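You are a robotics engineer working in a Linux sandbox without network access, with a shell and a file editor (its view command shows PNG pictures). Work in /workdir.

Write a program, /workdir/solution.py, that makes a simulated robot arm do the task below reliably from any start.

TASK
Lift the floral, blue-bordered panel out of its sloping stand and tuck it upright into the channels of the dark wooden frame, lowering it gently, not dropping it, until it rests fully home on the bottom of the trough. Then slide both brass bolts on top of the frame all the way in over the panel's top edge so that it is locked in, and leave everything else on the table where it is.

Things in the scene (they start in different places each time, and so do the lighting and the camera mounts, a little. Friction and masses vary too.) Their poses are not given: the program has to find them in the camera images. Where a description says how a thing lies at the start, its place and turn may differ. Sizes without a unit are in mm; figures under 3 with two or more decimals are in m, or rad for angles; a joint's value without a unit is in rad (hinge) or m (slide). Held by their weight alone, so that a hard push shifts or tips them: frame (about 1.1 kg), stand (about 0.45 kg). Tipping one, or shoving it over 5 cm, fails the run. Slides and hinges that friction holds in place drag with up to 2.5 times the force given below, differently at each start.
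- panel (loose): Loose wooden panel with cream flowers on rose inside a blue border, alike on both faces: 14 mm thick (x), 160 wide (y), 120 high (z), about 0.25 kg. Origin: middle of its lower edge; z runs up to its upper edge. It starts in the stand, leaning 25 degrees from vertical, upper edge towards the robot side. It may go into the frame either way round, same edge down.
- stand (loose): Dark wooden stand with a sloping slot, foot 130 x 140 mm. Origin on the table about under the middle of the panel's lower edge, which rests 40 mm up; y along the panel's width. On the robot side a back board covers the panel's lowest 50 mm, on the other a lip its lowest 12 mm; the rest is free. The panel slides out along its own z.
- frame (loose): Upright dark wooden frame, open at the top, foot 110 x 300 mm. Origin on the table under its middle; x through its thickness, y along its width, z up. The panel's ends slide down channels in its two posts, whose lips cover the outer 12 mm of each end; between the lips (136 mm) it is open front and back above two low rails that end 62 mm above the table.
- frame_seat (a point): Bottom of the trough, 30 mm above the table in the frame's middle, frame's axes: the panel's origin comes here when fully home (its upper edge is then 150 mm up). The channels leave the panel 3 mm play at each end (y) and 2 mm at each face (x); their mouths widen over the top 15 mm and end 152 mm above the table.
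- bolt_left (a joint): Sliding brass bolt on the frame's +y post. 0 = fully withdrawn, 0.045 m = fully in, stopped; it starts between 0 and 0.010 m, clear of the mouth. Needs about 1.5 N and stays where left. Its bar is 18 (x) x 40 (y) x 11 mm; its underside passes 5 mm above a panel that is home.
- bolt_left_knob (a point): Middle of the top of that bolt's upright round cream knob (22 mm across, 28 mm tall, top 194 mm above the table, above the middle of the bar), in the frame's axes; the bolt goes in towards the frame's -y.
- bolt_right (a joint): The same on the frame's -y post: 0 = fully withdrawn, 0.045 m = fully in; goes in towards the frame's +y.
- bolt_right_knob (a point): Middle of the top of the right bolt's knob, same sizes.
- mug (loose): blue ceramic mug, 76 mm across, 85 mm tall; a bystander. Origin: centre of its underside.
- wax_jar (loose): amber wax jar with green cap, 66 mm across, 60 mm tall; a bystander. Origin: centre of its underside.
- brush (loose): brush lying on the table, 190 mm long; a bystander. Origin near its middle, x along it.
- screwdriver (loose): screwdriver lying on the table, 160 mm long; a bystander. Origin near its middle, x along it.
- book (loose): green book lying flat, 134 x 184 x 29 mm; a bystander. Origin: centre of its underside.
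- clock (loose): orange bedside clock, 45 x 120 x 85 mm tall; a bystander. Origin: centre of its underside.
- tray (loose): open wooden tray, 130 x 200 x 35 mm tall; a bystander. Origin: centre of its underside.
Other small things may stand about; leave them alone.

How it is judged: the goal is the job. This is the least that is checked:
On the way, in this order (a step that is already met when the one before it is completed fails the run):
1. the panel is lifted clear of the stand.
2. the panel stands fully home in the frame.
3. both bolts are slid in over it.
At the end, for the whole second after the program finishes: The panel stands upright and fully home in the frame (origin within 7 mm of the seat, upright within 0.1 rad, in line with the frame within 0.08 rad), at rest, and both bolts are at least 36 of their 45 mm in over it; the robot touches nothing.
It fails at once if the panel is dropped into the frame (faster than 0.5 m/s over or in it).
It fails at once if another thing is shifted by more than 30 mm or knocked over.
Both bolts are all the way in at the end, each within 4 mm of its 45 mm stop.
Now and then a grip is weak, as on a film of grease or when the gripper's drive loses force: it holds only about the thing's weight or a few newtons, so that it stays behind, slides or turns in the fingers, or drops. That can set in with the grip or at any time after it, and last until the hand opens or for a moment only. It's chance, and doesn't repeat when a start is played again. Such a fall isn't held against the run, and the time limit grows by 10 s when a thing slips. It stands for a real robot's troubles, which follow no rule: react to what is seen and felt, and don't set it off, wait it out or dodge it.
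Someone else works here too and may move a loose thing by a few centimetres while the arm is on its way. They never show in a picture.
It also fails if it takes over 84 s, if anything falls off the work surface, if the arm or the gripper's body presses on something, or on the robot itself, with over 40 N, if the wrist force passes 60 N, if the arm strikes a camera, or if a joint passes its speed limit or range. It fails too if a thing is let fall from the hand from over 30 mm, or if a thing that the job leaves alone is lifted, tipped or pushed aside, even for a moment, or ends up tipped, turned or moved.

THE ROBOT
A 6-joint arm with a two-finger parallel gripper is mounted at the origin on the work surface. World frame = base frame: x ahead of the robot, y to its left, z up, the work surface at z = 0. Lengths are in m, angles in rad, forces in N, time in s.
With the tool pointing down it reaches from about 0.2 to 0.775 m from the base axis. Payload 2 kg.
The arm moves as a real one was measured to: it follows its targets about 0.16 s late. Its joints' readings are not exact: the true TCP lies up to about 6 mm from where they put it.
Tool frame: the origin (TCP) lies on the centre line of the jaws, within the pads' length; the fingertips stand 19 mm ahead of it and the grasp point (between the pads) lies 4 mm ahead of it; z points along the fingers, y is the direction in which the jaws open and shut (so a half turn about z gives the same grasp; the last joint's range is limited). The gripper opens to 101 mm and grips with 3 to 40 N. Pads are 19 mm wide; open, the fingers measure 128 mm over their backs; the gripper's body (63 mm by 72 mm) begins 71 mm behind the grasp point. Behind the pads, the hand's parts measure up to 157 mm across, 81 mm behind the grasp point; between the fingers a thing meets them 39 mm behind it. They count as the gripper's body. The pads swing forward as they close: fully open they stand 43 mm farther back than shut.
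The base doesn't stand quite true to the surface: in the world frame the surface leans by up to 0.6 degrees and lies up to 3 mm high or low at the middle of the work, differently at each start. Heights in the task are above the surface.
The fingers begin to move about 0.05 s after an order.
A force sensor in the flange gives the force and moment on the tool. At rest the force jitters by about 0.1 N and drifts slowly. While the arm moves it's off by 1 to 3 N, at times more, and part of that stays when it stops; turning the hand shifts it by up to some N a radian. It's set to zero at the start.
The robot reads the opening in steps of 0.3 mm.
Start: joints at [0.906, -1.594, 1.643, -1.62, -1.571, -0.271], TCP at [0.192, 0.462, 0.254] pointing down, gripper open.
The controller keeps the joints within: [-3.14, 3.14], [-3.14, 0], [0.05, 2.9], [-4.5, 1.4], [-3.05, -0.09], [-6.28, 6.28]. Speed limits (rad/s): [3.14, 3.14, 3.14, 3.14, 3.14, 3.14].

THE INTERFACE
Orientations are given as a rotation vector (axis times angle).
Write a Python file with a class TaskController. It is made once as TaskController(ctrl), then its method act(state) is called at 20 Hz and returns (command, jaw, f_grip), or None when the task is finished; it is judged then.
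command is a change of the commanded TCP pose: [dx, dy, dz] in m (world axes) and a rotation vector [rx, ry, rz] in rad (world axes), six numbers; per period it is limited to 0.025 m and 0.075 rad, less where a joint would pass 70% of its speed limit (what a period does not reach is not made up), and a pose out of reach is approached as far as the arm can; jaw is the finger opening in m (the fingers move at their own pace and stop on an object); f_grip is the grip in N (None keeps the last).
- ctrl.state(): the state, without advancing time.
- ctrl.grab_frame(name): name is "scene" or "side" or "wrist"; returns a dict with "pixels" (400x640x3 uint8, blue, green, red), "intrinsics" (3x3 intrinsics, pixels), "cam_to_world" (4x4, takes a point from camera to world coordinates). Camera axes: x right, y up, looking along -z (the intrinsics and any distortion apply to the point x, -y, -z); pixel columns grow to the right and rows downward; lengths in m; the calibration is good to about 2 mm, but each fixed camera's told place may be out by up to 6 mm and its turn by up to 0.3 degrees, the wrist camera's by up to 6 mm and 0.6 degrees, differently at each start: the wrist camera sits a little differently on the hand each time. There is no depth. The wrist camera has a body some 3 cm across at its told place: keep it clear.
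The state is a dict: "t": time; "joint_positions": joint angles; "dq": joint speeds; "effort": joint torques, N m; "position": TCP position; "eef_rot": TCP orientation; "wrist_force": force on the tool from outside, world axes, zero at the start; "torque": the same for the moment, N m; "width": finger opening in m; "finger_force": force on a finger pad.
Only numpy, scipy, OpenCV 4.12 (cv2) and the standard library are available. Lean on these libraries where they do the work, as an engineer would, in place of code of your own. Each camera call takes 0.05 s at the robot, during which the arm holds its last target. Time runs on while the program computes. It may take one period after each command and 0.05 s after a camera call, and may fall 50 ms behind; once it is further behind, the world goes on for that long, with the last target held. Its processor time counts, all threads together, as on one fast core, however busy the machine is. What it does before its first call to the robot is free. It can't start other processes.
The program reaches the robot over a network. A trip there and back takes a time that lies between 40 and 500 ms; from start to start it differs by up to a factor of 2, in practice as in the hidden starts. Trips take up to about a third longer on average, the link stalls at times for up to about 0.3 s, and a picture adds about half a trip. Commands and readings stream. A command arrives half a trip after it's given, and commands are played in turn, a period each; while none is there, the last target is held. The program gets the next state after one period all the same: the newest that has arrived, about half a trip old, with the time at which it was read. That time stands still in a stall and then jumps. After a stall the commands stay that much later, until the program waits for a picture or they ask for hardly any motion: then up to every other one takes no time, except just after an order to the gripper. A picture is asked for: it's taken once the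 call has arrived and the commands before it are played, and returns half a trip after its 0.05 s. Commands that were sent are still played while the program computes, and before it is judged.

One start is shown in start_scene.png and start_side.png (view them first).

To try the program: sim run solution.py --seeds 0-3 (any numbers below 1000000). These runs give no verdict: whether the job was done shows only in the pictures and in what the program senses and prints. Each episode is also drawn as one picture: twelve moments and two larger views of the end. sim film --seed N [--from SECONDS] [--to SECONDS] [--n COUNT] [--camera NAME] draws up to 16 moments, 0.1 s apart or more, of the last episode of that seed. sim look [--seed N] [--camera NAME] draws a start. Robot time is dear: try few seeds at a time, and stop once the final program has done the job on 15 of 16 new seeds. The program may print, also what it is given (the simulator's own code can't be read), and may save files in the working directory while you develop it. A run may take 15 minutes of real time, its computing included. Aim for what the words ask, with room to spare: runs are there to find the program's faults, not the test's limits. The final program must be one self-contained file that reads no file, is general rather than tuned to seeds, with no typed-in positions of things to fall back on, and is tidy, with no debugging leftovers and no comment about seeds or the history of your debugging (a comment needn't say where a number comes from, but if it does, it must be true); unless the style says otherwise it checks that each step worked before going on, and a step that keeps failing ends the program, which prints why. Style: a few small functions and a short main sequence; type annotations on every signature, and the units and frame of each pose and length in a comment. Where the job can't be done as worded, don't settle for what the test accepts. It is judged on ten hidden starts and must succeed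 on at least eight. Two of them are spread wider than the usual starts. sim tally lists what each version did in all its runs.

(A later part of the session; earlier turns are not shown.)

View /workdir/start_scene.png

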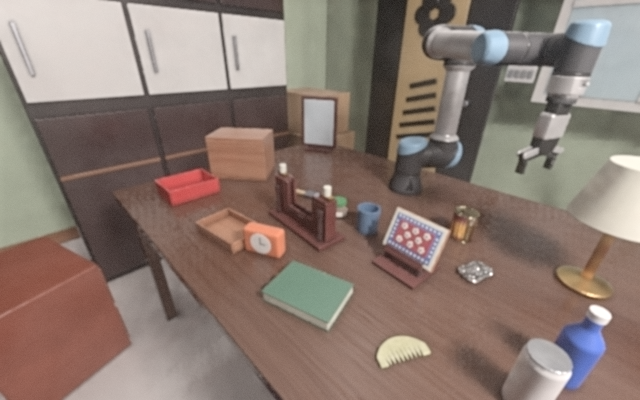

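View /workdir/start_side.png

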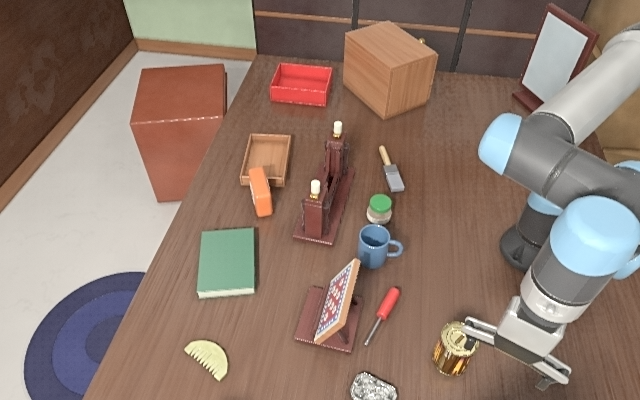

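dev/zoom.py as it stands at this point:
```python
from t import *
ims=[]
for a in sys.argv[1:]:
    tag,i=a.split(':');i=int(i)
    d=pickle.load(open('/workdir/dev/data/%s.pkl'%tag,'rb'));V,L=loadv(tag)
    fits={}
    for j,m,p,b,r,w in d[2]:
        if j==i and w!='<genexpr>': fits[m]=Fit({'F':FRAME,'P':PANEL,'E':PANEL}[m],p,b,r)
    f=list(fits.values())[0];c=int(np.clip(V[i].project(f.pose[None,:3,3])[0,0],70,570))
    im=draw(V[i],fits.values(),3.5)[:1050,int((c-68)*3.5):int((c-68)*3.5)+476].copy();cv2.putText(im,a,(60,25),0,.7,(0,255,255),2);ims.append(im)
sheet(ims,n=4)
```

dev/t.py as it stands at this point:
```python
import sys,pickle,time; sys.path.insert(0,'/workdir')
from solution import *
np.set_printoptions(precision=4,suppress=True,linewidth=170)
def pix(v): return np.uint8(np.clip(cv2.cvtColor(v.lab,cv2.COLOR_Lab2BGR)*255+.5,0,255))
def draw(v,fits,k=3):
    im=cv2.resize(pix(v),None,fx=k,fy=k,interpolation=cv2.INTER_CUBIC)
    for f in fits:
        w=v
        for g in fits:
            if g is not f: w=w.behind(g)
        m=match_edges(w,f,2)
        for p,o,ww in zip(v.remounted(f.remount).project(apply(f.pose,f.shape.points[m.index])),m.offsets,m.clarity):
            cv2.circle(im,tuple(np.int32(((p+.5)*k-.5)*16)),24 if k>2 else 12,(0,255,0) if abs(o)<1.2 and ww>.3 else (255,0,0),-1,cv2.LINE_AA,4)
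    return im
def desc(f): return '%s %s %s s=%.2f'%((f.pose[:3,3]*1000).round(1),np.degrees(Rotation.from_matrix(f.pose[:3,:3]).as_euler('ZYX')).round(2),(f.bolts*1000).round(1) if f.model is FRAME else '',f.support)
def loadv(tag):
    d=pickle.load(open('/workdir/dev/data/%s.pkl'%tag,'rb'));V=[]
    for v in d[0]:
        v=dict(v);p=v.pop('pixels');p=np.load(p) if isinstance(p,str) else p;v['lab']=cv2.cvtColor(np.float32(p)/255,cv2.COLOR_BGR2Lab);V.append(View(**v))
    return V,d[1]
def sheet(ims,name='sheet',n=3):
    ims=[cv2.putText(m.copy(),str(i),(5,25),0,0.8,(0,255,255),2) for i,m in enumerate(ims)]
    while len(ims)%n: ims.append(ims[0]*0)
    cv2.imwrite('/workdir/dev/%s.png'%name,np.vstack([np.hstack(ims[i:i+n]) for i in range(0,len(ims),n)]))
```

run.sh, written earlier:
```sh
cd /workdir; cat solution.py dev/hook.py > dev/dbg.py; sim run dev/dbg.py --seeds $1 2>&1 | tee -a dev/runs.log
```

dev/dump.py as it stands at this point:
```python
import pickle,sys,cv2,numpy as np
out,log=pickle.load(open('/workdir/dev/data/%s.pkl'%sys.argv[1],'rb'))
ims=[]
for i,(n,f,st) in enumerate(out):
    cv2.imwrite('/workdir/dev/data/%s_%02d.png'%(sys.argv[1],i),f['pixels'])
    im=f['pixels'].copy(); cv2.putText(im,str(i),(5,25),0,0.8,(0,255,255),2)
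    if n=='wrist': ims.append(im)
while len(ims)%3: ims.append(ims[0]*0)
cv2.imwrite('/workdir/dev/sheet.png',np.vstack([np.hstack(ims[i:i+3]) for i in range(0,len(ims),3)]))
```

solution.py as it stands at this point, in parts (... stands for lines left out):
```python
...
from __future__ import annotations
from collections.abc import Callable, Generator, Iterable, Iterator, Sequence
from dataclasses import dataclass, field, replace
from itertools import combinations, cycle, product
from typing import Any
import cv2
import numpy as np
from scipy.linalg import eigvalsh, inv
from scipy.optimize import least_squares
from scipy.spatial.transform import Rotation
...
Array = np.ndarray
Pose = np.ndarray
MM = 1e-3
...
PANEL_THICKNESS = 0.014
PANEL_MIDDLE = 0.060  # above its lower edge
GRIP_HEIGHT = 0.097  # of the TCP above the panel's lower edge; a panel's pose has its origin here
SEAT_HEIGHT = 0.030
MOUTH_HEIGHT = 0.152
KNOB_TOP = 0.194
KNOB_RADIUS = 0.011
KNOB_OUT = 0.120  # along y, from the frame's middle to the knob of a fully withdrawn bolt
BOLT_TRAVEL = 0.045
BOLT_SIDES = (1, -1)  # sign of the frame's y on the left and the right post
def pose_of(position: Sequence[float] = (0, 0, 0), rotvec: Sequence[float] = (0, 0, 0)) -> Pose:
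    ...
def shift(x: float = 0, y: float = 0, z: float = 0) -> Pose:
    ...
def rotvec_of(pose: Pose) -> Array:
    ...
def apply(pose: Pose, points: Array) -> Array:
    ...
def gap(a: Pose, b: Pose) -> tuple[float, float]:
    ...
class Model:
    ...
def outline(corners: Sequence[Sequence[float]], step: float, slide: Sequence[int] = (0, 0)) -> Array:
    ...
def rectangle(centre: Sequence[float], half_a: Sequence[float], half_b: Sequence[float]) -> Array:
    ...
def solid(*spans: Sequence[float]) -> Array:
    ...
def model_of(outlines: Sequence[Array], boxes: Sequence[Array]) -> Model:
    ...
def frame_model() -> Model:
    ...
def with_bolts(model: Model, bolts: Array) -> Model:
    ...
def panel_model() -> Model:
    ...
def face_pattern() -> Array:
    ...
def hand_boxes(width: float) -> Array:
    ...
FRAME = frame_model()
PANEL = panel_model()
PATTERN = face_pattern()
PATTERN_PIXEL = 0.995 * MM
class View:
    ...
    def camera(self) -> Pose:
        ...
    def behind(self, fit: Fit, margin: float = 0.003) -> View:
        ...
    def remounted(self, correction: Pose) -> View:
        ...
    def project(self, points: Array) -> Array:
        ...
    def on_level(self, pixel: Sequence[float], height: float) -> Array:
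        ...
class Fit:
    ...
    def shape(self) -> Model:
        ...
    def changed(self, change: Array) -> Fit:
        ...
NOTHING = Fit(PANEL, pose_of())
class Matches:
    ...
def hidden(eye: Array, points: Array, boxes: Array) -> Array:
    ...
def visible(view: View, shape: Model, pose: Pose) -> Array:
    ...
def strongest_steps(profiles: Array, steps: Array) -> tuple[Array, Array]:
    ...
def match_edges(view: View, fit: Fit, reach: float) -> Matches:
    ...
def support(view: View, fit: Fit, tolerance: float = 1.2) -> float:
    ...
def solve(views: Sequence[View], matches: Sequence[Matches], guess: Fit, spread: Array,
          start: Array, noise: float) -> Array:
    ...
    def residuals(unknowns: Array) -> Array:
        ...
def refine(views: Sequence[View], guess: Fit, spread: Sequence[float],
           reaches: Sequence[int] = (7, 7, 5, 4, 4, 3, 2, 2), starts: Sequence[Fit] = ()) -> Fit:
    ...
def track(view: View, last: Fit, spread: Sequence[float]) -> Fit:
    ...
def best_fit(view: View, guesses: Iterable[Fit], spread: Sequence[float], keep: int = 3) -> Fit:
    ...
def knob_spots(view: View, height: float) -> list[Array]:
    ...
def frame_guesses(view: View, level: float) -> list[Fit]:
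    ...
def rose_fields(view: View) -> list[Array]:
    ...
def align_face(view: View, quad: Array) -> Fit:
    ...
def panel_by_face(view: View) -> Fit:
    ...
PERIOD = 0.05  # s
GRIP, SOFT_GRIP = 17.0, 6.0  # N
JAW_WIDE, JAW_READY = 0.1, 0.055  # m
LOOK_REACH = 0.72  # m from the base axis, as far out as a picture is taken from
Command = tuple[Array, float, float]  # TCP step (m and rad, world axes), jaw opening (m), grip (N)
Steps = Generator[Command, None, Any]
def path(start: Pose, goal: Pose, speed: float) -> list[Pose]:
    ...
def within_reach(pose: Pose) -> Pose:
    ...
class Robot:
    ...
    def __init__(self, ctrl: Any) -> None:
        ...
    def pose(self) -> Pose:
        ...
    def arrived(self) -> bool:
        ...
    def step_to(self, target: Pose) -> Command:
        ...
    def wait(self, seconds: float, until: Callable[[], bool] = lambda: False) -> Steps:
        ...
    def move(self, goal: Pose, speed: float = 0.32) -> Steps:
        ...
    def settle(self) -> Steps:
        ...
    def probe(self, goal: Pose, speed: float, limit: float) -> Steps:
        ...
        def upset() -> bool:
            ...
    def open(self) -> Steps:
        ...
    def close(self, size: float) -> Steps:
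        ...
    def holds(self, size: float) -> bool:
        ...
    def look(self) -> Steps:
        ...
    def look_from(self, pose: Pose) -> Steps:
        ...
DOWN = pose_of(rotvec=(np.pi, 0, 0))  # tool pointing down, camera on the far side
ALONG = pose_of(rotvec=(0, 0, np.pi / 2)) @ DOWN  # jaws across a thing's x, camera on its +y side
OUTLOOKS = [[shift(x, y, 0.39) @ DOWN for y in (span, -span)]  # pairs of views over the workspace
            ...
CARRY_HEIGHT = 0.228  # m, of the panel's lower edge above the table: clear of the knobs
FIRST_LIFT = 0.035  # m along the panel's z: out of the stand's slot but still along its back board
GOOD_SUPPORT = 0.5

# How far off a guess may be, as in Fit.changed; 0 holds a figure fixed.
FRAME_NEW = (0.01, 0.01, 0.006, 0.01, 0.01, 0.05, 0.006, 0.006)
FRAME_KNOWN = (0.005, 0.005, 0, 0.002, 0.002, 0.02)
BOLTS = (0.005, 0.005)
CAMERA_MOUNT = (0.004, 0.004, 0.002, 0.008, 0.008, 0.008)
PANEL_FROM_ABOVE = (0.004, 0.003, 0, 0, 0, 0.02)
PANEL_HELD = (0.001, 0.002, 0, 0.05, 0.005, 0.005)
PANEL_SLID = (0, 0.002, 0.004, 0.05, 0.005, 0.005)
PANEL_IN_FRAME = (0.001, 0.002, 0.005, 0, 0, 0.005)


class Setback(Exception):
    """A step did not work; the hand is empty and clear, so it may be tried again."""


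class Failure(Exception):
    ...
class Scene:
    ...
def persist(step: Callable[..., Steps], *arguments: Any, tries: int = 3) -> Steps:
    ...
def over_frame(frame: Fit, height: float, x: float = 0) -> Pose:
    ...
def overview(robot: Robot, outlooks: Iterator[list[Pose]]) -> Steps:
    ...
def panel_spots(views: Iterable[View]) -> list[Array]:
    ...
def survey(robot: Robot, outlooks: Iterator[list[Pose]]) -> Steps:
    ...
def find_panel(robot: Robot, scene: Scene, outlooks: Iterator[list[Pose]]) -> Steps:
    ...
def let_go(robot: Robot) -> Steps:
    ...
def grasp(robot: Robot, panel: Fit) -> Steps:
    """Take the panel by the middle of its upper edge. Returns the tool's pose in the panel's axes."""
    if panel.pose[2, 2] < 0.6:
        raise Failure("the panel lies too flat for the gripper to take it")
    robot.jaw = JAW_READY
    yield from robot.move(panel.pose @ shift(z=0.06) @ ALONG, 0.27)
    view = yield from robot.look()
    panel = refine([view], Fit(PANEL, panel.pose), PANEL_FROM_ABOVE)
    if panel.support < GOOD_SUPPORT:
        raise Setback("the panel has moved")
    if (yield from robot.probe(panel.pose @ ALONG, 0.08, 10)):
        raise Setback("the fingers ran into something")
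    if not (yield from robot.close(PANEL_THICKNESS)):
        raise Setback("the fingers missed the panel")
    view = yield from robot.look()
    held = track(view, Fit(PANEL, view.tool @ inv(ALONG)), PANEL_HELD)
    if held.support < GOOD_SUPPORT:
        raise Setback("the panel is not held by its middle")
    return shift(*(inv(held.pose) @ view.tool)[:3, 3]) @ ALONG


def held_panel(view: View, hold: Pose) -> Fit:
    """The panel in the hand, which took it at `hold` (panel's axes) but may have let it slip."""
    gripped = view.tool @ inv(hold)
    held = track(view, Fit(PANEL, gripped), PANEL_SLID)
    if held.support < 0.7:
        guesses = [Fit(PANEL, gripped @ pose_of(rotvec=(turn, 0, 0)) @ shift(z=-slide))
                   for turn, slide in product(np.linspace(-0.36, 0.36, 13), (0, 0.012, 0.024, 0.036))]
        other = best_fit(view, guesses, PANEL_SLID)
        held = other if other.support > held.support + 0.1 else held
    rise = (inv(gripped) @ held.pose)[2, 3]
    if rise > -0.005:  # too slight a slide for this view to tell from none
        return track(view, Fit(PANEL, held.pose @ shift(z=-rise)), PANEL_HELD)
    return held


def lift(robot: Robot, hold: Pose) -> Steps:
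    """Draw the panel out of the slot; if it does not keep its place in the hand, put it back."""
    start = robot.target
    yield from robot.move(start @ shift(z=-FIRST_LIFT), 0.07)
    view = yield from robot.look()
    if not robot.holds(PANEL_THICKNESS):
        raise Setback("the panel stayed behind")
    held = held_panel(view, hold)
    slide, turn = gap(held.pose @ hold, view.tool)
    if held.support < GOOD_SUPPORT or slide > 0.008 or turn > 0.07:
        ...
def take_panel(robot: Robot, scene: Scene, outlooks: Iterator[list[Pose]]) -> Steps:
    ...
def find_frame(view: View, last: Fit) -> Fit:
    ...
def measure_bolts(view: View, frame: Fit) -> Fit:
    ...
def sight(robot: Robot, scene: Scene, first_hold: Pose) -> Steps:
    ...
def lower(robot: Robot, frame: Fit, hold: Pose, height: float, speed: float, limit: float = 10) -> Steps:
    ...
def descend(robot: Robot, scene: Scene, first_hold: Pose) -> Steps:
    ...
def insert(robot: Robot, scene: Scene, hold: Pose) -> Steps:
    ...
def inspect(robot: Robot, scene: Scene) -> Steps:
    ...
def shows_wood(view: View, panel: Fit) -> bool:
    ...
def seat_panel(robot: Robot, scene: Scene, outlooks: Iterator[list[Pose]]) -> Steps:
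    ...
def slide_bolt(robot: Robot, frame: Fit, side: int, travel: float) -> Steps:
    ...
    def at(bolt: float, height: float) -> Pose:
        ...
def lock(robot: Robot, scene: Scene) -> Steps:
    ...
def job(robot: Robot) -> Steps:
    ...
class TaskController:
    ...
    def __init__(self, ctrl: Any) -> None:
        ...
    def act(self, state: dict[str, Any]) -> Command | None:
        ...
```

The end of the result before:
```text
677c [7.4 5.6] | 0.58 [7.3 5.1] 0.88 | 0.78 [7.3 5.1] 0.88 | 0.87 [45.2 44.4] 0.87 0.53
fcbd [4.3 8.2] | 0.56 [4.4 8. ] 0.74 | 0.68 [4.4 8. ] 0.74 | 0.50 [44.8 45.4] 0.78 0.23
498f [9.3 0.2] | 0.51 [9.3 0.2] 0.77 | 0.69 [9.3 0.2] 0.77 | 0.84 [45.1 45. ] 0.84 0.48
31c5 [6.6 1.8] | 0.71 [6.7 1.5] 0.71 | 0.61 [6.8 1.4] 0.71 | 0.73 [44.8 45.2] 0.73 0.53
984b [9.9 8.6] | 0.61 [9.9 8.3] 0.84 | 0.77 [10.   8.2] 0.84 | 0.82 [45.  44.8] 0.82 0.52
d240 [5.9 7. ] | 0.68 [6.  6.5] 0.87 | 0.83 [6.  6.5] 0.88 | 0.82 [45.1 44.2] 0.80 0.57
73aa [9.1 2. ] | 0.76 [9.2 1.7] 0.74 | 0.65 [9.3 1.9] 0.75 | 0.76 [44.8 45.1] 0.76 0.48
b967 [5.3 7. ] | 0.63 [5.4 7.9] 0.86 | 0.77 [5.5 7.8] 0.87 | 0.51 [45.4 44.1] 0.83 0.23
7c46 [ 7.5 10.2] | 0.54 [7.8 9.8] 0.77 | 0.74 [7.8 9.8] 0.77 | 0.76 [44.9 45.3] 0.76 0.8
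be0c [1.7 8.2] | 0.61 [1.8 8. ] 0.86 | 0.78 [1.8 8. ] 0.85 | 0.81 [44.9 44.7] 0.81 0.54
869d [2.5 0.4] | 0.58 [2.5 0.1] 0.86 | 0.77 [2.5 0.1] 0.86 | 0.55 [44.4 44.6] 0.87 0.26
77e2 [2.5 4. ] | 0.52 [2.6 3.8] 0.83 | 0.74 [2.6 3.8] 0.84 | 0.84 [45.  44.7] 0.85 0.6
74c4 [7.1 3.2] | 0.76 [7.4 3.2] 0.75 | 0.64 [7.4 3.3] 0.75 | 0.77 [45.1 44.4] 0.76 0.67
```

```bash
cd /workdir; bash dev/run.sh 18,21-31 > dev/last.txt; cat > dev/brief2.sh <<'E'
python3 - <<'P'
import re
for l in open('/workdir/dev/last.txt'):
    l=l.rstrip();m=re.search(r's=([\d.]+)',l)
    if 'drawn' in l or 'printed' in l or '<genexpr>' in l or re.search('probe.*False',l): continue
    if m and 'mount' not in l and not 'seat_panel' in l and not 'measure_bolts' in l:
        z=re.search(r'held_panel P \[\s*(\S+)\s+(\S+)\s+(\S+?)\s*\]',l)
        if float(m[1])>.68 and not (z and abs(float(z[3]))>5.5): continue
    print(l[:175])
P
E
bash dev/brief2.sh
```

```text
seed 18: ran (61.23 s, 3.11 s of it while the program computed)
  peaks (forces smoothed over 0.04 s; joint_speed as a share of its limit): {'wrist_N': 20.0, 'joint_speed': 0.34}; upsets: ['frame was moved 35 mm at 24.4 s']
      0.0 tag 89db t0 0.2083
      8.4   v2 survey F [501.4 108.4   7.6] [-11.5  -0.4   0.4] [9.4 9.4] s=0.83 mount [ 2.6 -0.3  0.6] [0.38 0.03 0.49]
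     29.2   v9 descend F [498.9 109.3   7.6] [-12.5  -0.3   0.4] [9.4 9.4] s=0.10
     30.6 insert: looking for the frame again
     32.2   v10 find_frame F [505.7 103.6   7.6] [-9.1 -0.9  0.3] [9.4 9.4] s=0.32
     42.4   probe lower True left 6.4 peak [-3.8  0.7 18.8] ff 8 w 13.8
     45.2   v14 measure_bolts F [534.8  97.9   7.6] [-11.6  -0.6   0.1] [9.4 9.3] s=0.81
     45.2   v14 seat_panel P [-1.6 -1.6  1.9] [0. 0. 0.]  s=0.91
     59.7   v15 measure_bolts F [534.   98.    7.6] [-11.6  -0.2   0. ] [45.  44.9] s=0.86
     59.7 Done: the panel is home and both bolts are in.
seed 21: ran (51.1 s, 1.94 s of it while the program computed)
  peaks (forces smoothed over 0.04 s; joint_speed as a share of its limit): {'wrist_N': 17.49, 'joint_speed': 0.43}
      0.0 tag 8aee t0 0.2833
      8.4   v2 survey F [ 508.6 -192.1    6.2] [-10.5   0.   -0.5] [1.9 8.8] s=0.86 mount [-2.9 -1.  -1.1] [0.29 0.16 0.96]
     30.8   probe lower True left 7.2 peak [-2.2  3.7 18.5] ff 8 w 13.8
     31.5   v9 descend F [ 507.8 -192.2    6.2] [-10.6   0.4  -0.5] [1.9 8.8] s=0.66
     34.0   v10 measure_bolts F [ 508.4 -191.6    6.1] [-10.5   0.1  -0.5] [2.1 8.5] s=0.88
     34.0   v10 seat_panel P [-1.6  0.5  2.1] [ 0.1  0.  -0. ]  s=0.91
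     49.5   v11 measure_bolts F [ 508.1 -192.2    6.2] [-10.7   0.   -0.5] [44.8 45.1] s=0.87
     49.5 Done: the panel is home and both bolts are in.
seed 22: ran (50.56 s, 1.9 s of it while the program computed)
  peaks (forces smoothed over 0.04 s; joint_speed as a share of its limit): {'wrist_N': 16.92, 'joint_speed': 0.34}
      0.0 tag 6736 t0 0.2667
      8.9   v2 survey F [613.2 233.8  -2.1] [ 3.8 -0.4 -0.1] [3.2 2.2] s=0.86 mount [ 1.2 -1.   0.1] [0.11 0.02 0.98]
     30.4   probe lower True left 7.7 peak [-3.3 -0.6 20.3] ff 8 w 13.8
     33.4   v10 measure_bolts F [612.2 233.5  -2.1] [ 3.9 -0.1 -0.1] [3.3 2.1] s=0.86
     33.4   v10 seat_panel P [-0.5  0.2  1.1] [-0.2  0.   0. ]  s=0.89
     49.0   v11 measure_bolts F [611.8 233.6  -2.1] [ 4.  -0.1 -0.2] [45. 45.] s=0.82
     49.0 Done: the panel is home and both bolts are in.
seed 23: ran (57.88 s, 4.08 s of it while the program computed)
  peaks (forces smoothed over 0.04 s; joint_speed as a share of its limit): {'wrist_N': 17.03, 'joint_speed': 0.42}; upsets: ['frame was moved 27 mm at 23.5 s']
      0.0 tag dfa3 t0 0.25
      8.8   v2 survey F [ 564.1 -212.2   10.5] [-9.9 -0.6 -0.4] [4.4 3.1] s=0.83 mount [ 0.6 -1.   0.3] [0.31 0.38 0.68]
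     24.8   v8 find_frame F [ 565.  -211.3   10.5] [-9.8 -0.6 -0.4] [4.4 3.1] s=0.17
     24.8   v8 find_frame F [ 590.6 -174.9   10.5] [-7.6  0.2 -0. ] [24.1  8.3] s=0.49
     26.2 insert: looking for the frame again
     27.8   v9 find_frame F [ 564.4 -211.3   10.5] [-9.6 -0.6 -0.3] [4.4 3.1] s=0.20
     38.1   probe lower True left 6.7 peak [-2.5  2.1 18.5] ff 8 w 13.8
     41.0   v13 measure_bolts F [ 585.3 -195.2   10.5] [-9.9 -0.7 -0.5] [4.6 2.7] s=0.88
     41.0   v13 seat_panel P [-1.8  0.2  1.8] [-0.  0.  0.]  s=0.89
     56.3   v14 measure_bolts F [ 584.5 -195.7   10.5] [-9.9 -0.7 -0.6] [44.8 44.8] s=0.82
     56.3 Done: the panel is home and both bolts are in.
seed 24: ran (51.18 s, 2.38 s of it while the program computed)
  peaks (forces smoothed over 0.04 s; joint_speed as a share of its limit): {'wrist_N': 17.02, 'joint_speed': 0.28}; upsets: ['frame was moved 35 mm at 23.0 s']
      0.0 tag f5a1 t0 0.2917
      8.6   v2 survey F [639.9 144.9   3.1] [ 0.  -0.5  0.4] [0.2 7.6] s=0.87 mount [-4.7  4.7 -1.7] [-0.12 -0.16  1.02]
     24.2   v8 find_frame F [642.7 143.2   3.1] [ 0.  -1.1  0.4] [0.2 7.6] s=0.09
     30.9   probe lower True left 7.1 peak [-2.8 -0.4 18.3] ff 8 w 13.8
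     34.0   v10 measure_bolts F [608.  130.1   3.1] [ 0.  -0.5  0.2] [0.4 8.1] s=0.89
     34.0   v10 seat_panel P [-1.1 -0.2  1.4] [-0.2  0.  -0. ]  s=0.94
     49.6   v11 measure_bolts F [608.  129.6   3.1] [-0.1 -0.6  0.1] [45.  44.9] s=0.86
     49.6 Done: the panel is home and both bolts are in.
seed 25: ran (46.63 s, 1.98 s of it while the program computed)
  peaks (forces smoothed over 0.04 s; joint_speed as a share of its limit): {'wrist_N': 15.77, 'joint_speed': 0.37}
      0.0 tag 486b t0 0.1917
      8.1   v2 survey F [ 622.6 -107.5    3.3] [-3.5  0.2 -0.4] [7.8 1.8] s=0.79 mount [1.1 3.5 0.2] [-0.4  -0.04  0.84]
     12.7   v4 grasp P [634.  175.7 128.7] [ -7.8 -24.6  -0.7]  s=0.66
     27.9   probe lower True left 5.3 peak [-3.1  1.9 18.3] ff 8 w 13.8
     30.6   v10 measure_bolts F [ 622.  -107.4    3.3] [-3.5  0.4 -0.4] [7.9 1.9] s=0.78
     30.6   v10 seat_panel P [-1.9 -0.1  0.9] [0.1 0.  0. ]  s=0.91
     45.1   v11 measure_bolts F [ 622.  -107.6    3.3] [-3.6  0.4 -0.3] [44.8 45.4] s=0.82
     45.1 Done: the panel is home and both bolts are in.
seed 26: ran (50.22 s, 1.94 s of it while the program computed)
  peaks (forces smoothed over 0.04 s; joint_speed as a share of its limit): {'wrist_N': 18.64, 'joint_speed': 0.37}
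      0.0 tag 5db0 t0 0.2833
      8.4   v2 survey F [539.9 134.1  -0.3] [-6.8 -0.2 -0.2] [5.2 2.7] s=0.87 mount [3.  1.  1.2] [-0.08  0.49  0.31]
     13.7   v4 grasp P [ 642.7 -170.1  129.4] [-16.4 -24.6  -0.7]  s=0.58
     29.9   probe lower True left 7.4 peak [-3.4 -1.3 17.4] ff 8 w 13.8
     33.0   v10 measure_bolts F [539.3 133.6  -0.3] [-6.7 -0.  -0.3] [5.2 2. ] s=0.84
     33.0   v10 seat_panel P [-1.6 -0.4  1.9] [0. 0. 0.]  s=0.95
     48.6   v11 measure_bolts F [538.9 134.4  -0.3] [-6.6  0.1 -0.3] [45.1 44.8] s=0.84
     48.6 Done: the panel is home and both bolts are in.
seed 27: ran (52.15 s, 2.4 s of it while the program computed)
  peaks (forces smoothed over 0.04 s; joint_speed as a share of its limit): {'wrist_N': 19.56, 'joint_speed': 0.32}; upsets: ['frame was moved 32 mm at 23.7 s']
      0.0 tag db88 t0 0.2917
      9.0   v2 survey F [543.7 248.    3.5] [-4.5 -0.6  0.6] [8.9 3.1] s=0.84 mount [-1.  -3.9 -0.5] [0.48 0.06 0.94]
     25.2   v8 find_frame F [543.9 249.3   3.5] [-4.8 -0.5  0.6] [8.9 3.1] s=0.14
     31.9   probe lower True left 7.7 peak [-4.  -2.7 19.1] ff 8 w 13.8
     35.0   v10 measure_bolts F [516.7 265.4   3.5] [-4.5 -0.6  0.2] [9.2 3.2] s=0.81
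     35.0   v10 seat_panel P [-0.7 -0.1  0.4] [-0.2  0.   0. ]  s=0.92
     50.5   v11 measure_bolts F [516.6 265.7   3.5] [-4.3 -0.6  0.3] [45.  45.1] s=0.80
     50.5 Done: the panel is home and both bolts are in.
seed 28: ran (48.13 s, 1.91 s of it while the program computed)
  peaks (forces smoothed over 0.04 s; joint_speed as a share of its limit): {'wrist_N': 19.56, 'joint_speed': 0.37}
      0.0 tag 029c t0 0.2333
      8.2   v2 survey F [518.1 -71.7   3.1] [-11.   -0.7   0.1] [3.7 4.1] s=0.78 mount [-3.7  2.1 -1.5] [ 0.2  -0.2   0.76]
     28.8   probe lower True left 7.5 peak [-2.9  2.5 18.4] ff 8 w 13.8
     31.7   v10 measure_bolts F [518.4 -70.6   3.1] [-11.1  -0.8   0.3] [4.  3.5] s=0.81
     31.7   v10 seat_panel P [-1.1  0.4  1.6] [-0.4  0.   0. ]  s=0.93
     46.6   v11 measure_bolts F [517.9 -71.1   3.1] [-11.2  -0.9   0.3] [44.9 45.3] s=0.83
     46.6 Done: the panel is home and both bolts are in.
seed 29: ran (51.82 s, 2.17 s of it while the program computed)
  peaks (forces smoothed over 0.04 s; joint_speed as a share of its limit): {'wrist_N': 17.26, 'joint_speed': 0.41}
      0.0 tag 753f t0 0.2917
      8.7   v2 survey F [ 568.8 -167.9    6.8] [-6.  -0.4 -0.8] [8.5 6.5] s=0.86 mount [ 2.5 -0.9  0.7] [-0.2   0.03  1.25]
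     23.0   v7 held_panel P [0.1 0.9 5.9] [-1.   0.1  0.1]  s=0.80
     25.5   v8 held_panel P [0.1 0.9 5.8] [-1.  -0.1  0.1]  s=0.77
     31.2   probe lower True left 7.0 peak [-2.9  3.7 19.6] ff 8 w 13.8
     34.4   v10 measure_bolts F [ 568.1 -167.5    6.8] [-6.  -0.3 -0.8] [8.6 5.8] s=0.84
     34.4   v10 seat_panel P [-1.5 -0.7  0.3] [ 0.1  0.  -0. ]  s=0.95
     50.2   v11 measure_bolts F [ 567.7 -167.6    6.8] [-6.  -0.2 -0.8] [45.  44.6] s=0.87
     50.2 Done: the panel is home and both bolts are in.
seed 30: ran (50.33 s, 1.97 s of it while the program computed)
  peaks (forces smoothed over 0.04 s; joint_speed as a share of its limit): {'wrist_N': 15.49, 'joint_speed': 0.35}
      0.0 tag bc0a t0 0.2917
      8.8   v2 survey F [653.7 -44.9  -0.7] [11.  -0.7 -0.4] [6.4 2. ] s=0.74 mount [2.7 0.1 0.9] [-0.27 -0.29  0.7 ]
     13.6   v4 grasp P [508.5 200.1 124.9] [ 18.4 -24.7  -1.1]  s=0.60
     29.9   probe lower True left 6.8 peak [-5.   1.7 16.7] ff 8 w 13.8
     33.0   v10 measure_bolts F [652.6 -45.3  -0.7] [11.  -0.3 -0.6] [6.4 1.9] s=0.74
     33.0   v10 seat_panel P [-2.   0.2  1.5] [0.1 0.  0. ]  s=0.94
     48.6   v11 measure_bolts F [652.8 -45.   -0.7] [10.8 -0.3 -0.4] [44.8 44.7] s=0.73
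     48.6 Done: the panel is home and both bolts are in.
seed 31: stopped at 44.39 s: the arm or the gripper's body pressed on something with over 40 N (gripper body on panel_c0) (44.39 s, 3.38 s of it while the program computed)
  peaks (forces smoothed over 0.04 s; joint_speed as a share of its limit): {'wrist_N': 56.26, 'joint_speed': 0.35}; upsets: ['frame was moved 18 mm at 23.3 s']
      0.0 tag 342f t0 0.1917
      8.6   v2 survey F [534.5 240.9   4.6] [-7.  -0.8  0.3] [4.2 6.2] s=0.86 mount [-4.1 -5.2 -1.6] [0.59 0.24 0.46]
     13.4   v4 grasp P [576.7 -41.  132.1] [-24.1 -25.2  -0.4]  s=0.60
     23.9   probe lower True left 18.0 peak [ 0.2  9.1 15.2] ff 18 w 13.8
     24.6 insert: looking for the frame again
     26.1   v9 held_panel P [0.3 0.8 7.4] [-0.4 -0.5 -6.2]  s=0.88
     26.1   v9 find_frame F [536.  241.7   4.7] [-6.7 -0.6  0.2] [4.2 6.2] s=0.18
     33.4   probe lower True left 69.4 peak [-10.2  -4.   45.5] ff 22 w 13.8
     33.9   v12 descend F [520.7 251.    4.6] [-6.8 -0.6  0.3] [4.2 1.9] s=0.21
     34.9 insert: looking for the frame again
     36.4   v13 held_panel P [ 0.3  4.1 10.2] [-1.1  2.2 -1.9]  s=0.88
     36.4   v13 find_frame F [521.9 250.2   4.6] [-7.  -1.1  0.3] [4.2 1.9] s=0.24
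     38.4   v14 held_panel P [ 0.3  2.2 13.5] [-1.1  2.2 -8.2]  s=0.88
     40.9   v15 held_panel P [0.3 4.  5.7] [-1.5  0.3 -1.9]  s=0.75
12 run
```

```bash
cd /workdir; sed -n '/^seed 31: /,$p' dev/last.txt | grep -v drawn | tail -n +14| cut -c1-150; cd dev; python3 zoom.py 342f:7 342f:8 342f:9 342f:10 342f:11 342f:12 342f:14 342f:15
```

View /workdir/dev/sheet.png

```text
     15.9   v5 grasp P [0.3 0.3 0. ] [-0.4 -0.7  0.7]  s=0.90
     17.1   v6 held_panel P [0.3 0.3 0.9] [-0.3 -0.7  0.7]  s=0.90
     17.1   v6 held_panel P [ 0.3  0.3 -0. ] [-0.4 -0.7  0.7]  s=0.90
     20.6   v7 held_panel P [ 0.3  0.1 -1.1] [-0.4 -0.7  0.9]  s=0.93
     20.6   v7 held_panel P [ 0.3  0.2 -0. ] [-0.4 -0.7  0.8]  s=0.93
     20.6   v7 find_frame F [534.3 240.9   4.6] [-7.  -0.7  0.3] [4.2 6.2] s=0.94
     22.3   probe lower False left 0.0 peak [-1.9 -1.  -1.1] ff 15 w 13.8
     22.8   v8 held_panel P [ 0.3  0.2 -0.5] [-0.4 -0.6  0.8]  s=0.94
     22.8   v8 held_panel P [ 0.2  0.2 -0. ] [-0.6 -0.7  0.8]  s=0.95
     22.8   v8 find_frame F [534.4 240.6   4.6] [-6.9 -0.6  0.2] [4.2 6.2] s=0.94
     23.9   probe lower True left 18.0 peak [ 0.2  9.1 15.2] ff 18 w 13.8
     24.6 insert: looking for the frame again
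     26.1   v9 held_panel P [0.3 0.8 7.4] [-0.4 -0.5 -6.2]  s=0.88
     26.1   v9 held_panel P [ 0.1  0.4 -0. ] [-0.3 -0.6 -6.5]  s=0.89
     26.1   v9 find_frame F [536.  241.7   4.7] [-6.7 -0.6  0.2] [4.2 6.2] s=0.18
     26.1   v9 find_frame F [522.9 251.5   4.6] [-7.3 -1.   0.2] [4.2 1.9] s=0.83
     28.1   v10 held_panel P [0.3 2.  5.5] [-0.7 -0.5 -2.6]  s=0.82
     28.1   v10 held_panel P [ 0.5  1.7 -0. ] [-0.4 -0.5 -2.6]  s=0.84
     28.1   v10 find_frame F [521.6 251.9   4.6] [-7.4 -0.8  0.3] [4.2 1.9] s=0.95
     29.9   probe lower False left 0.0 peak [ 0.6 -2.2 -0. ] ff 15 w 13.8
     30.5   v11 held_panel P [0.3 1.3 0.3] [-0.4 -0.6 -1.2]  s=0.79
     30.5   v11 held_panel P [ 0.5  2.1 -0. ] [-0.3 -0.6 -1.9]  s=0.75
     30.5   v11 find_frame F [521.8 252.    4.6] [-7.2 -0.6  0.3] [4.2 1.9] s=0.94
     32.2   probe lower False left 0.0 peak [0.9 4.2 3.3] ff 16 w 13.8
     33.4   probe lower True left 69.4 peak [-10.2  -4.   45.5] ff 22 w 13.8
     33.9   v12 descend F [520.7 251.    4.6] [-6.8 -0.6  0.3] [4.2 1.9] s=0.21
     34.9 insert: looking for the frame again
     36.4   v13 held_panel P [ 0.3  4.1 10.2] [-1.1  2.2 -1.9]  s=0.88
     36.4   v13 held_panel P [-0.4  3.7  0. ] [-1.3  2.1 -1.9]  s=0.89
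     36.4   v13 find_frame F [521.9 250.2   4.6] [-7.  -1.1  0.3] [4.2 1.9] s=0.24
     36.4   v13 find_frame F [519.5 230.4   4.6] [-6.9 -0.9  0. ] [4.3 2.1] s=0.86
     38.4   v14 held_panel P [ 0.3  2.2 13.5] [-1.1  2.2 -8.2]  s=0.88
     38.4   v14 held_panel P [-0.5  3.2 -0.3] [-1.3  2.1 -3.3]  s=0.89
     38.4   v14 find_frame F [518.4 231.    4.6] [-6.9 -0.8  0.2] [4.3 2.1] s=0.93
     40.4   probe lower False left 0.0 peak [-1.9  0.3  0.1] ff 15 w 13.8
     40.9   v15 held_panel P [0.3 4.  5.7] [-1.5  0.3 -1.9]  s=0.75
     40.9   v15 held_panel P [ 0.1  3.8 -0. ] [-1.4  0.3 -1.9]  s=0.73
     40.9   v15 find_frame F [518.8 231.    4.6] [-6.8 -0.7  0.2] [4.3 2.1] s=0.92
     42.9   probe lower False left 0.0 peak [1.  0.5 2.7] ff 16 w 13.8
12 run
```

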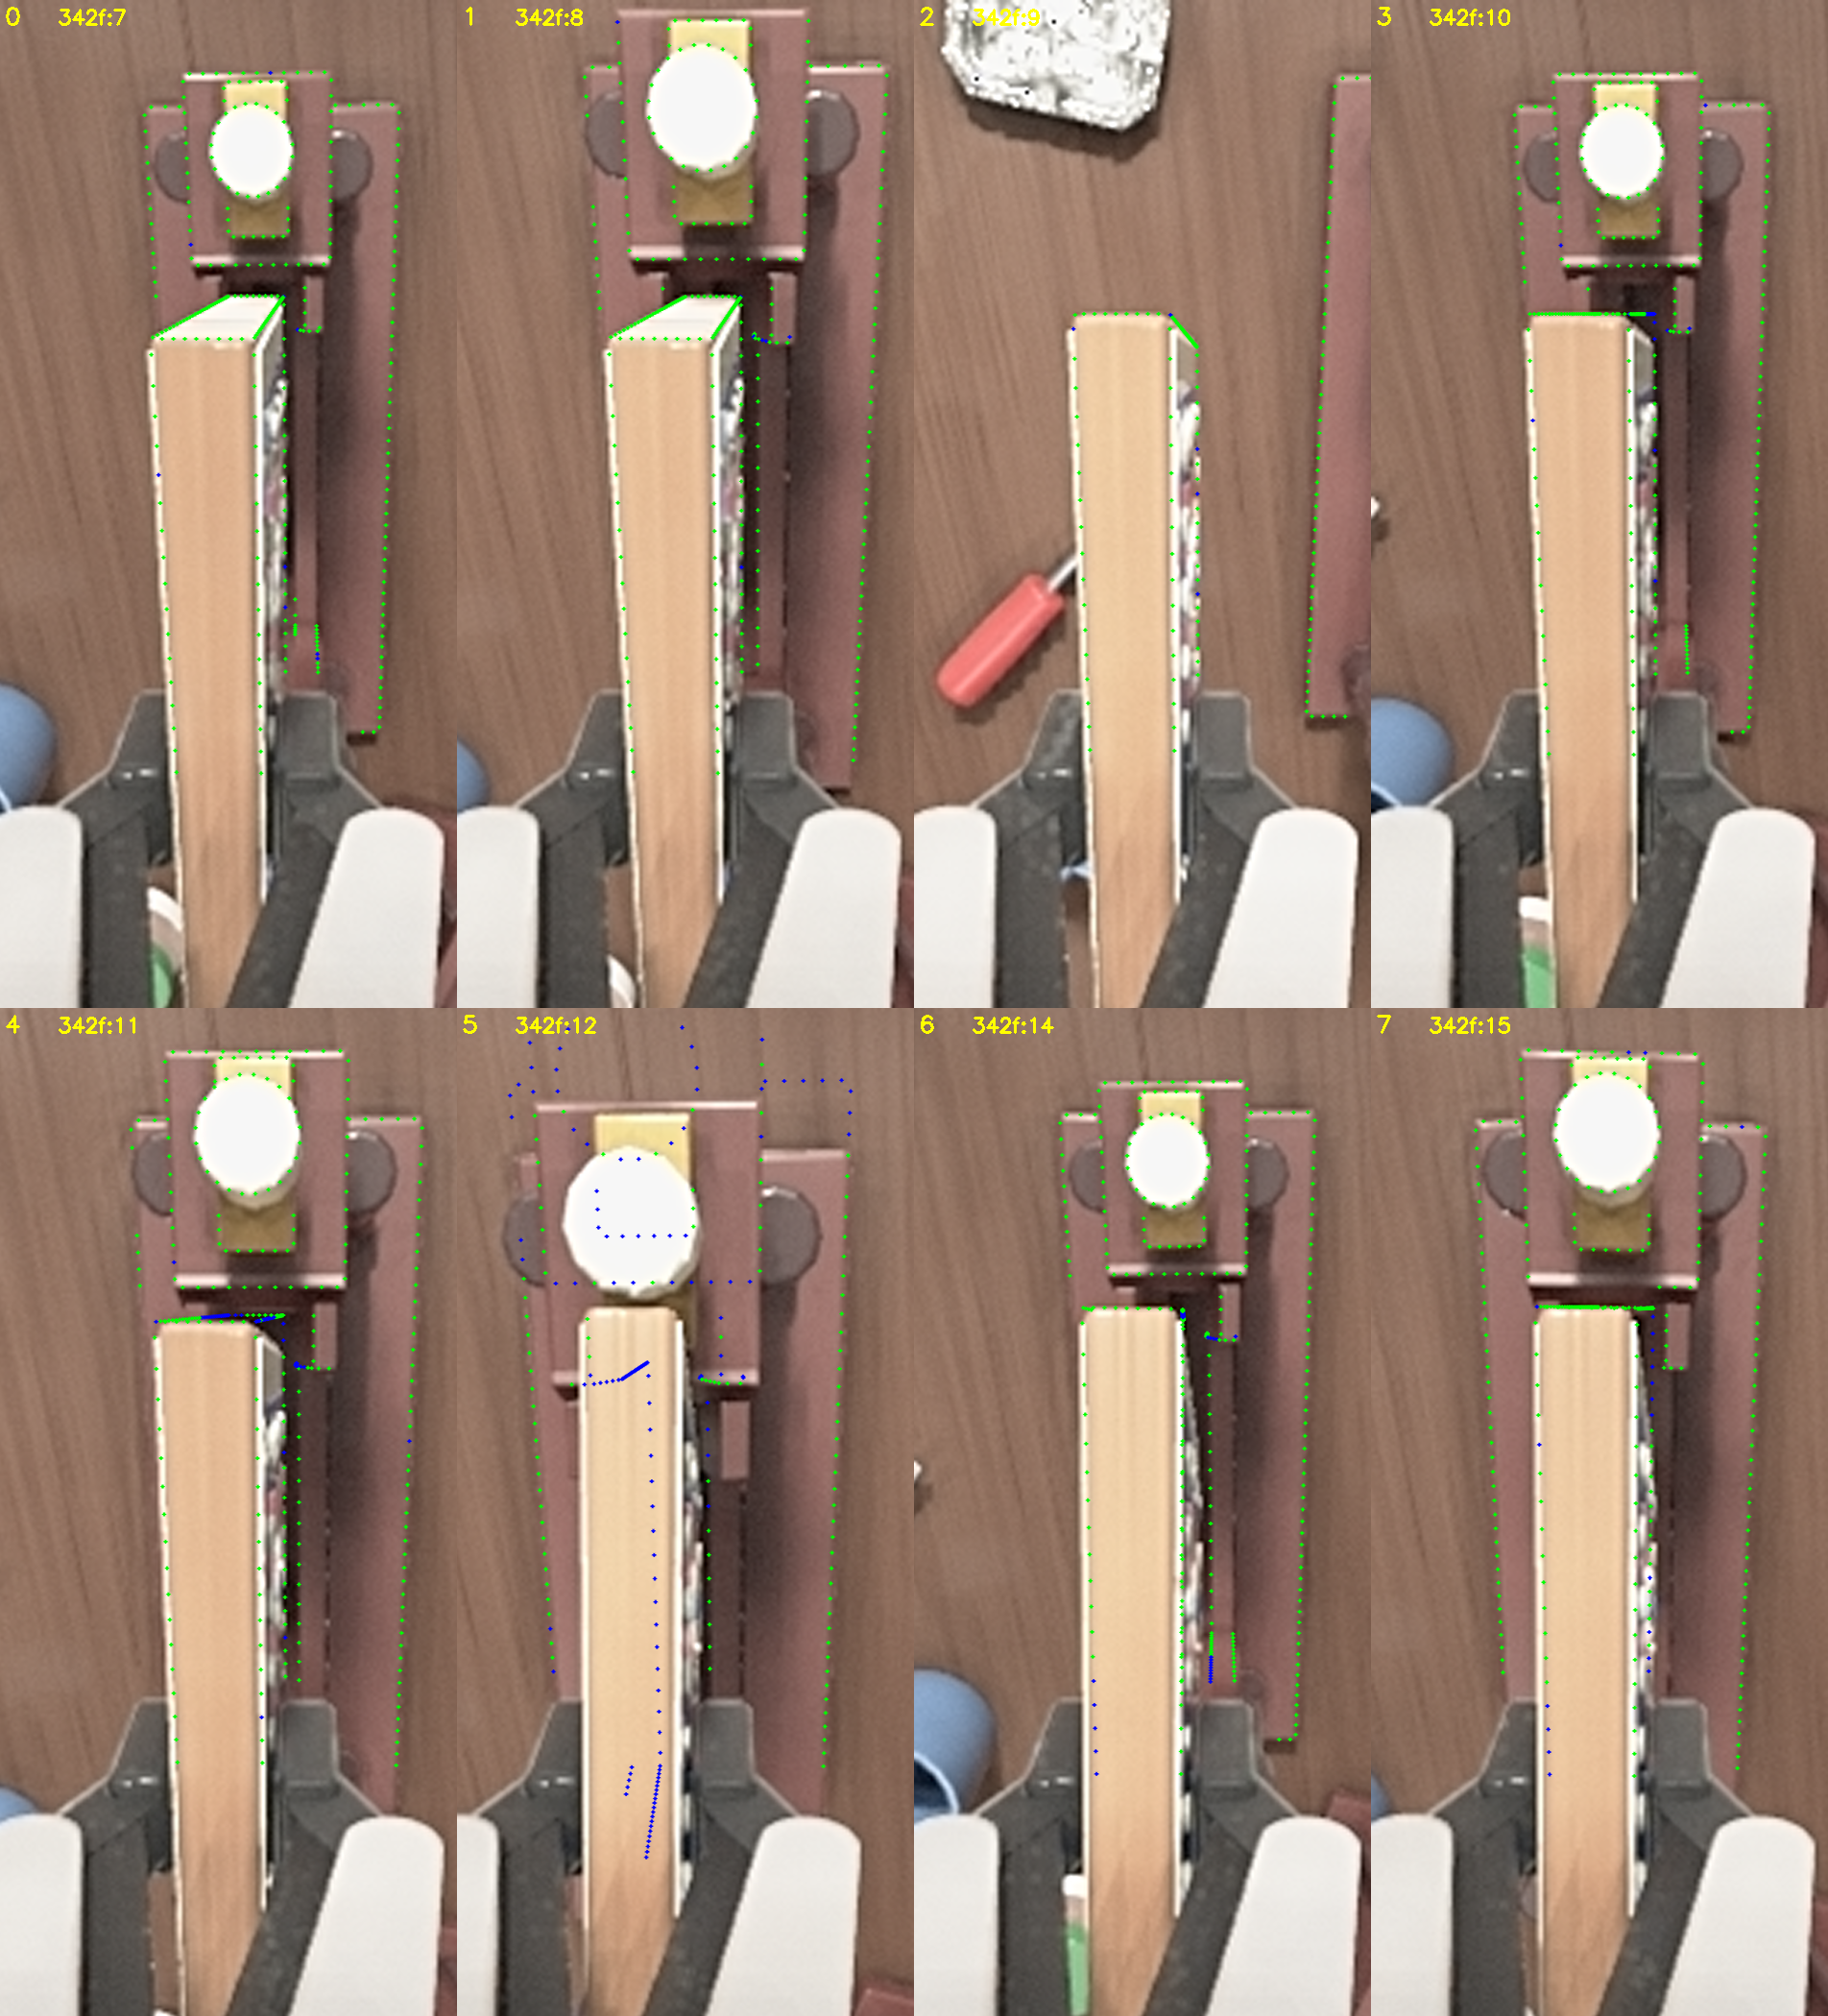

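```bash
cd /workdir; cp solution.py dev/v3.py; python3 - <<'E'
s=open('solution.py').read()
def rep(a,b):
    global s
    assert s.count(a)==1,a
    s=s.replace(a,b)
def between(a,b,new):
    global s
    i=s.index(a);j=s.index(b,i) if b else len(s)
    s=s[:i]+new+s[j:]
between('PANEL_HELD =','PANEL_IN_FRAME =','''PANEL_TAKEN = (0.001, 0.002, 0, 0, 0.005, 0.005)
PANEL_TURNED = (0.001, 0, 0, 0.05, 0.005, 0.005)
PANEL_SLID = (0, 0, 0.004, 0.05, 0.005, 0.005)
PANEL_SHOVED = (0, 0.003, 0.004, 0.05, 0.005, 0.005)
''')
rep("inv(ALONG)), PANEL_HELD)","inv(ALONG)), PANEL_TAKEN)")
between('def held_panel(','def lift(','''def held_panel(view: View, hold: Pose) -> Fit:
    """The panel in the hand, which took it at `hold` (panel's axes) but may have let it slip.

    Seen edge-on, a turn and a sideways shift look much alike, so the plainest account is preferred.
    """
    gripped = view.tool @ inv(hold)
    guesses = [Fit(PANEL, gripped @ shift(z=-slide) @ pose_of(rotvec=(turn, 0, 0)))
               for turn, slide in product(np.linspace(-0.4, 0.4, 17), (0, 0.012, 0.024, 0.036))]
    held = track(view, Fit(PANEL, gripped), PANEL_SLID)
    for spread in (PANEL_SLID, PANEL_SHOVED):
        if held.support < 0.7:
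            other = best_fit(view, guesses, spread)
            held = other if other.support > held.support + 0.1 else held
    rise = (inv(gripped) @ held.pose)[2, 3]
    if -0.005 < rise < 0.008:  # too slight a slide for this view to tell from none
        return track(view, Fit(PANEL, held.pose @ shift(z=-rise)), PANEL_TURNED)
    return held


''')
open('solution.py','w').write(s)
E
cd dev; cat > t15.py <<'E'
from t import *
import re
from multiprocessing import Pool
def one(tag):
    d=pickle.load(open('/workdir/dev/data/%s.pkl'%tag,'rb'));V,L=loadv(tag);s=tag
    hv=sorted({x[0] for x in d[2] if x[5]=='held_panel'})
    for j in sorted(set(hv+[x[0] for x in d[2] if x[5]=='grasp' and x[0]+1 in hv])):
        v=replace(V[j],screens=((V[j].tool,hand_boxes(.0134)),));G=v.tool@inv(ALONG)
        if j not in hv: h=track(v,Fit(PANEL,G),PANEL_TAKEN);hold=shift(*(inv(h.pose)@v.tool)[:3,3])@ALONG;s+=' *'
        else: h=held_panel(v,hold)
        D=inv(G)@h.pose;s+=' [y%.1f z%.0f r%.1f %.2f]'%(D[1,3]*1000,D[2,3]*1000,np.degrees(rotvec_of(D))[0],h.support)
    return s
if __name__=='__main__':
    tags=sys.argv[1:] or re.findall(r'tag (\w+)',open('last.txt').read())+'677c fcbd 498f 31c5 984b d240 73aa 74c4'.split()
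    with Pool(4) as P: print('\n'.join(P.map(one,tags)))
E
OMP_NUM_THREADS=1 python3 t15.py
```

```text
89db * [y0.2 z-0 r0.0 0.87] [y0.2 z-0 r-0.0 0.88] [y0.2 z-0 r0.0 0.74] [y0.2 z-0 r-0.0 0.80] [y0.2 z-0 r0.0 0.68] [y0.2 z-0 r0.0 0.74] [y0.2 z-0 r0.1 0.66]
8aee * [y-0.3 z-0 r0.0 0.87] [y-0.2 z-0 r0.3 0.88] [y-0.2 z0 r0.4 0.91] [y-0.2 z0 r0.4 0.91]
6736 * [y-0.2 z0 r0.0 0.89] [y-0.2 z-0 r0.2 0.94] [y-0.2 z-0 r0.3 0.94] [y-0.2 z-0 r0.3 0.94]
dfa3 * [y0.0 z-0 r0.0 0.88] [y0.1 z-0 r0.3 0.93] [y0.1 z-0 r0.4 0.85] [y0.1 z-0 r0.3 0.84] [y0.1 z-0 r0.4 0.75] [y0.1 z-0 r0.4 0.90] [y0.1 z-0 r0.4 0.89]
f5a1 * [y0.5 z0 r-0.0 0.79] [y0.5 z-0 r-0.1 0.78] [y0.5 z-0 r-0.0 0.90] [y0.5 z-0 r-0.0 0.89]
486b * [y0.3 z0 r-0.0 0.89] [y0.3 z0 r0.4 0.84] [y0.3 z0 r0.4 0.87] [y0.3 z0 r0.4 0.88]
5db0 * [y0.0 z0 r-0.0 0.90] [y0.1 z-0 r0.3 0.90] [y0.0 z-0 r0.4 0.95] [y0.0 z-0 r0.4 0.95]
db88 * [y0.1 z0 r0.0 0.88] [y0.2 z-0 r0.2 0.68] [y0.2 z-0 r0.3 0.61] [y0.2 z-0 r0.3 0.61]
029c * [y0.3 z0 r0.0 0.91] [y0.3 z-0 r0.6 0.95] [y0.3 z0 r0.6 0.95] [y0.3 z0 r0.6 0.95]
753f * [y0.4 z0 r0.0 0.85] [y0.4 z-0 r0.2 0.84] [y0.4 z-0 r0.3 0.85] [y0.4 z-0 r0.3 0.90]
bc0a * [y0.6 z-0 r0.0 0.82] [y0.6 z-0 r-0.1 0.86] [y0.6 z-0 r-0.1 0.89] [y0.6 z-0 r-0.1 0.93]
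342f * [y0.2 z0 r0.0 0.61] [y0.2 z-0 r0.7 0.95] [y0.2 z-0 r0.8 0.95] [y0.2 z-0 r0.8 0.95] [y0.3 z-0 r-7.0 0.89] [y0.3 z-0 r-6.9 0.90] [y0.2 z-0 r-7.0 0.89] [y0.2 z0 r-16.0 0.89] [y0.4 z0 r-15.6 0.88] [y0.4 z0 r-16.4 0.89]
677c * [y-0.4 z-0 r-0.0 0.94] [y-0.4 z0 r0.5 0.94] [y-0.4 z0 r0.6 0.95] [y-0.4 z0 r0.6 0.95]
fcbd * [y0.4 z0 r-0.0 0.88] [y0.5 z-0 r0.4 0.87] [y0.5 z-0 r0.4 0.91] [y0.5 z-0 r0.4 0.90] [y0.4 z-0 r0.3 0.86] [y0.5 z-0 r0.4 0.92] [y0.5 z-0 r0.4 0.90]
498f * [y-0.3 z-0 r0.0 0.60] [y-0.3 z0 r0.6 0.88] [y-0.3 z0 r0.6 0.88] [y-0.3 z0 r0.6 0.85]
31c5 * [y0.2 z0 r-0.0 0.92] [y0.2 z0 r0.4 0.92] [y0.2 z0 r0.4 0.71] [y0.2 z0 r0.4 0.71] [y0.2 z0 r0.4 0.82] [y1.0 z0 r0.1 0.85] [y0.2 z0 r0.4 0.71]
984b * [y0.1 z0 r-0.0 0.95] [y0.1 z-0 r0.4 0.95] [y0.1 z0 r0.5 0.91] [y0.1 z0 r0.5 0.91]
d240 * [y-0.2 z0 r0.0 0.93] [y-0.2 z-0 r0.5 0.92] [y-0.2 z0 r0.6 0.90] [y-0.2 z0 r0.7 0.89]
73aa * [y-0.0 z0 r-0.0 0.92] [y-0.0 z-0 r0.3 0.90] [y-0.0 z-0 r0.3 0.95] [y-0.0 z-0 r0.3 0.95] [y-0.0 z-0 r0.3 0.91] [y-0.0 z-0 r0.3 0.95] [y-0.0 z-0 r0.3 0.95]
74c4 * [y-0.3 z0 r-0.0 0.93] [y-0.3 z-32 r0.1 0.92] * [y-0.5 z-0 r0.0 0.82] [y-0.5 z-0 r0.0 0.79] [y-0.5 z-0 r0.2 0.88]
```

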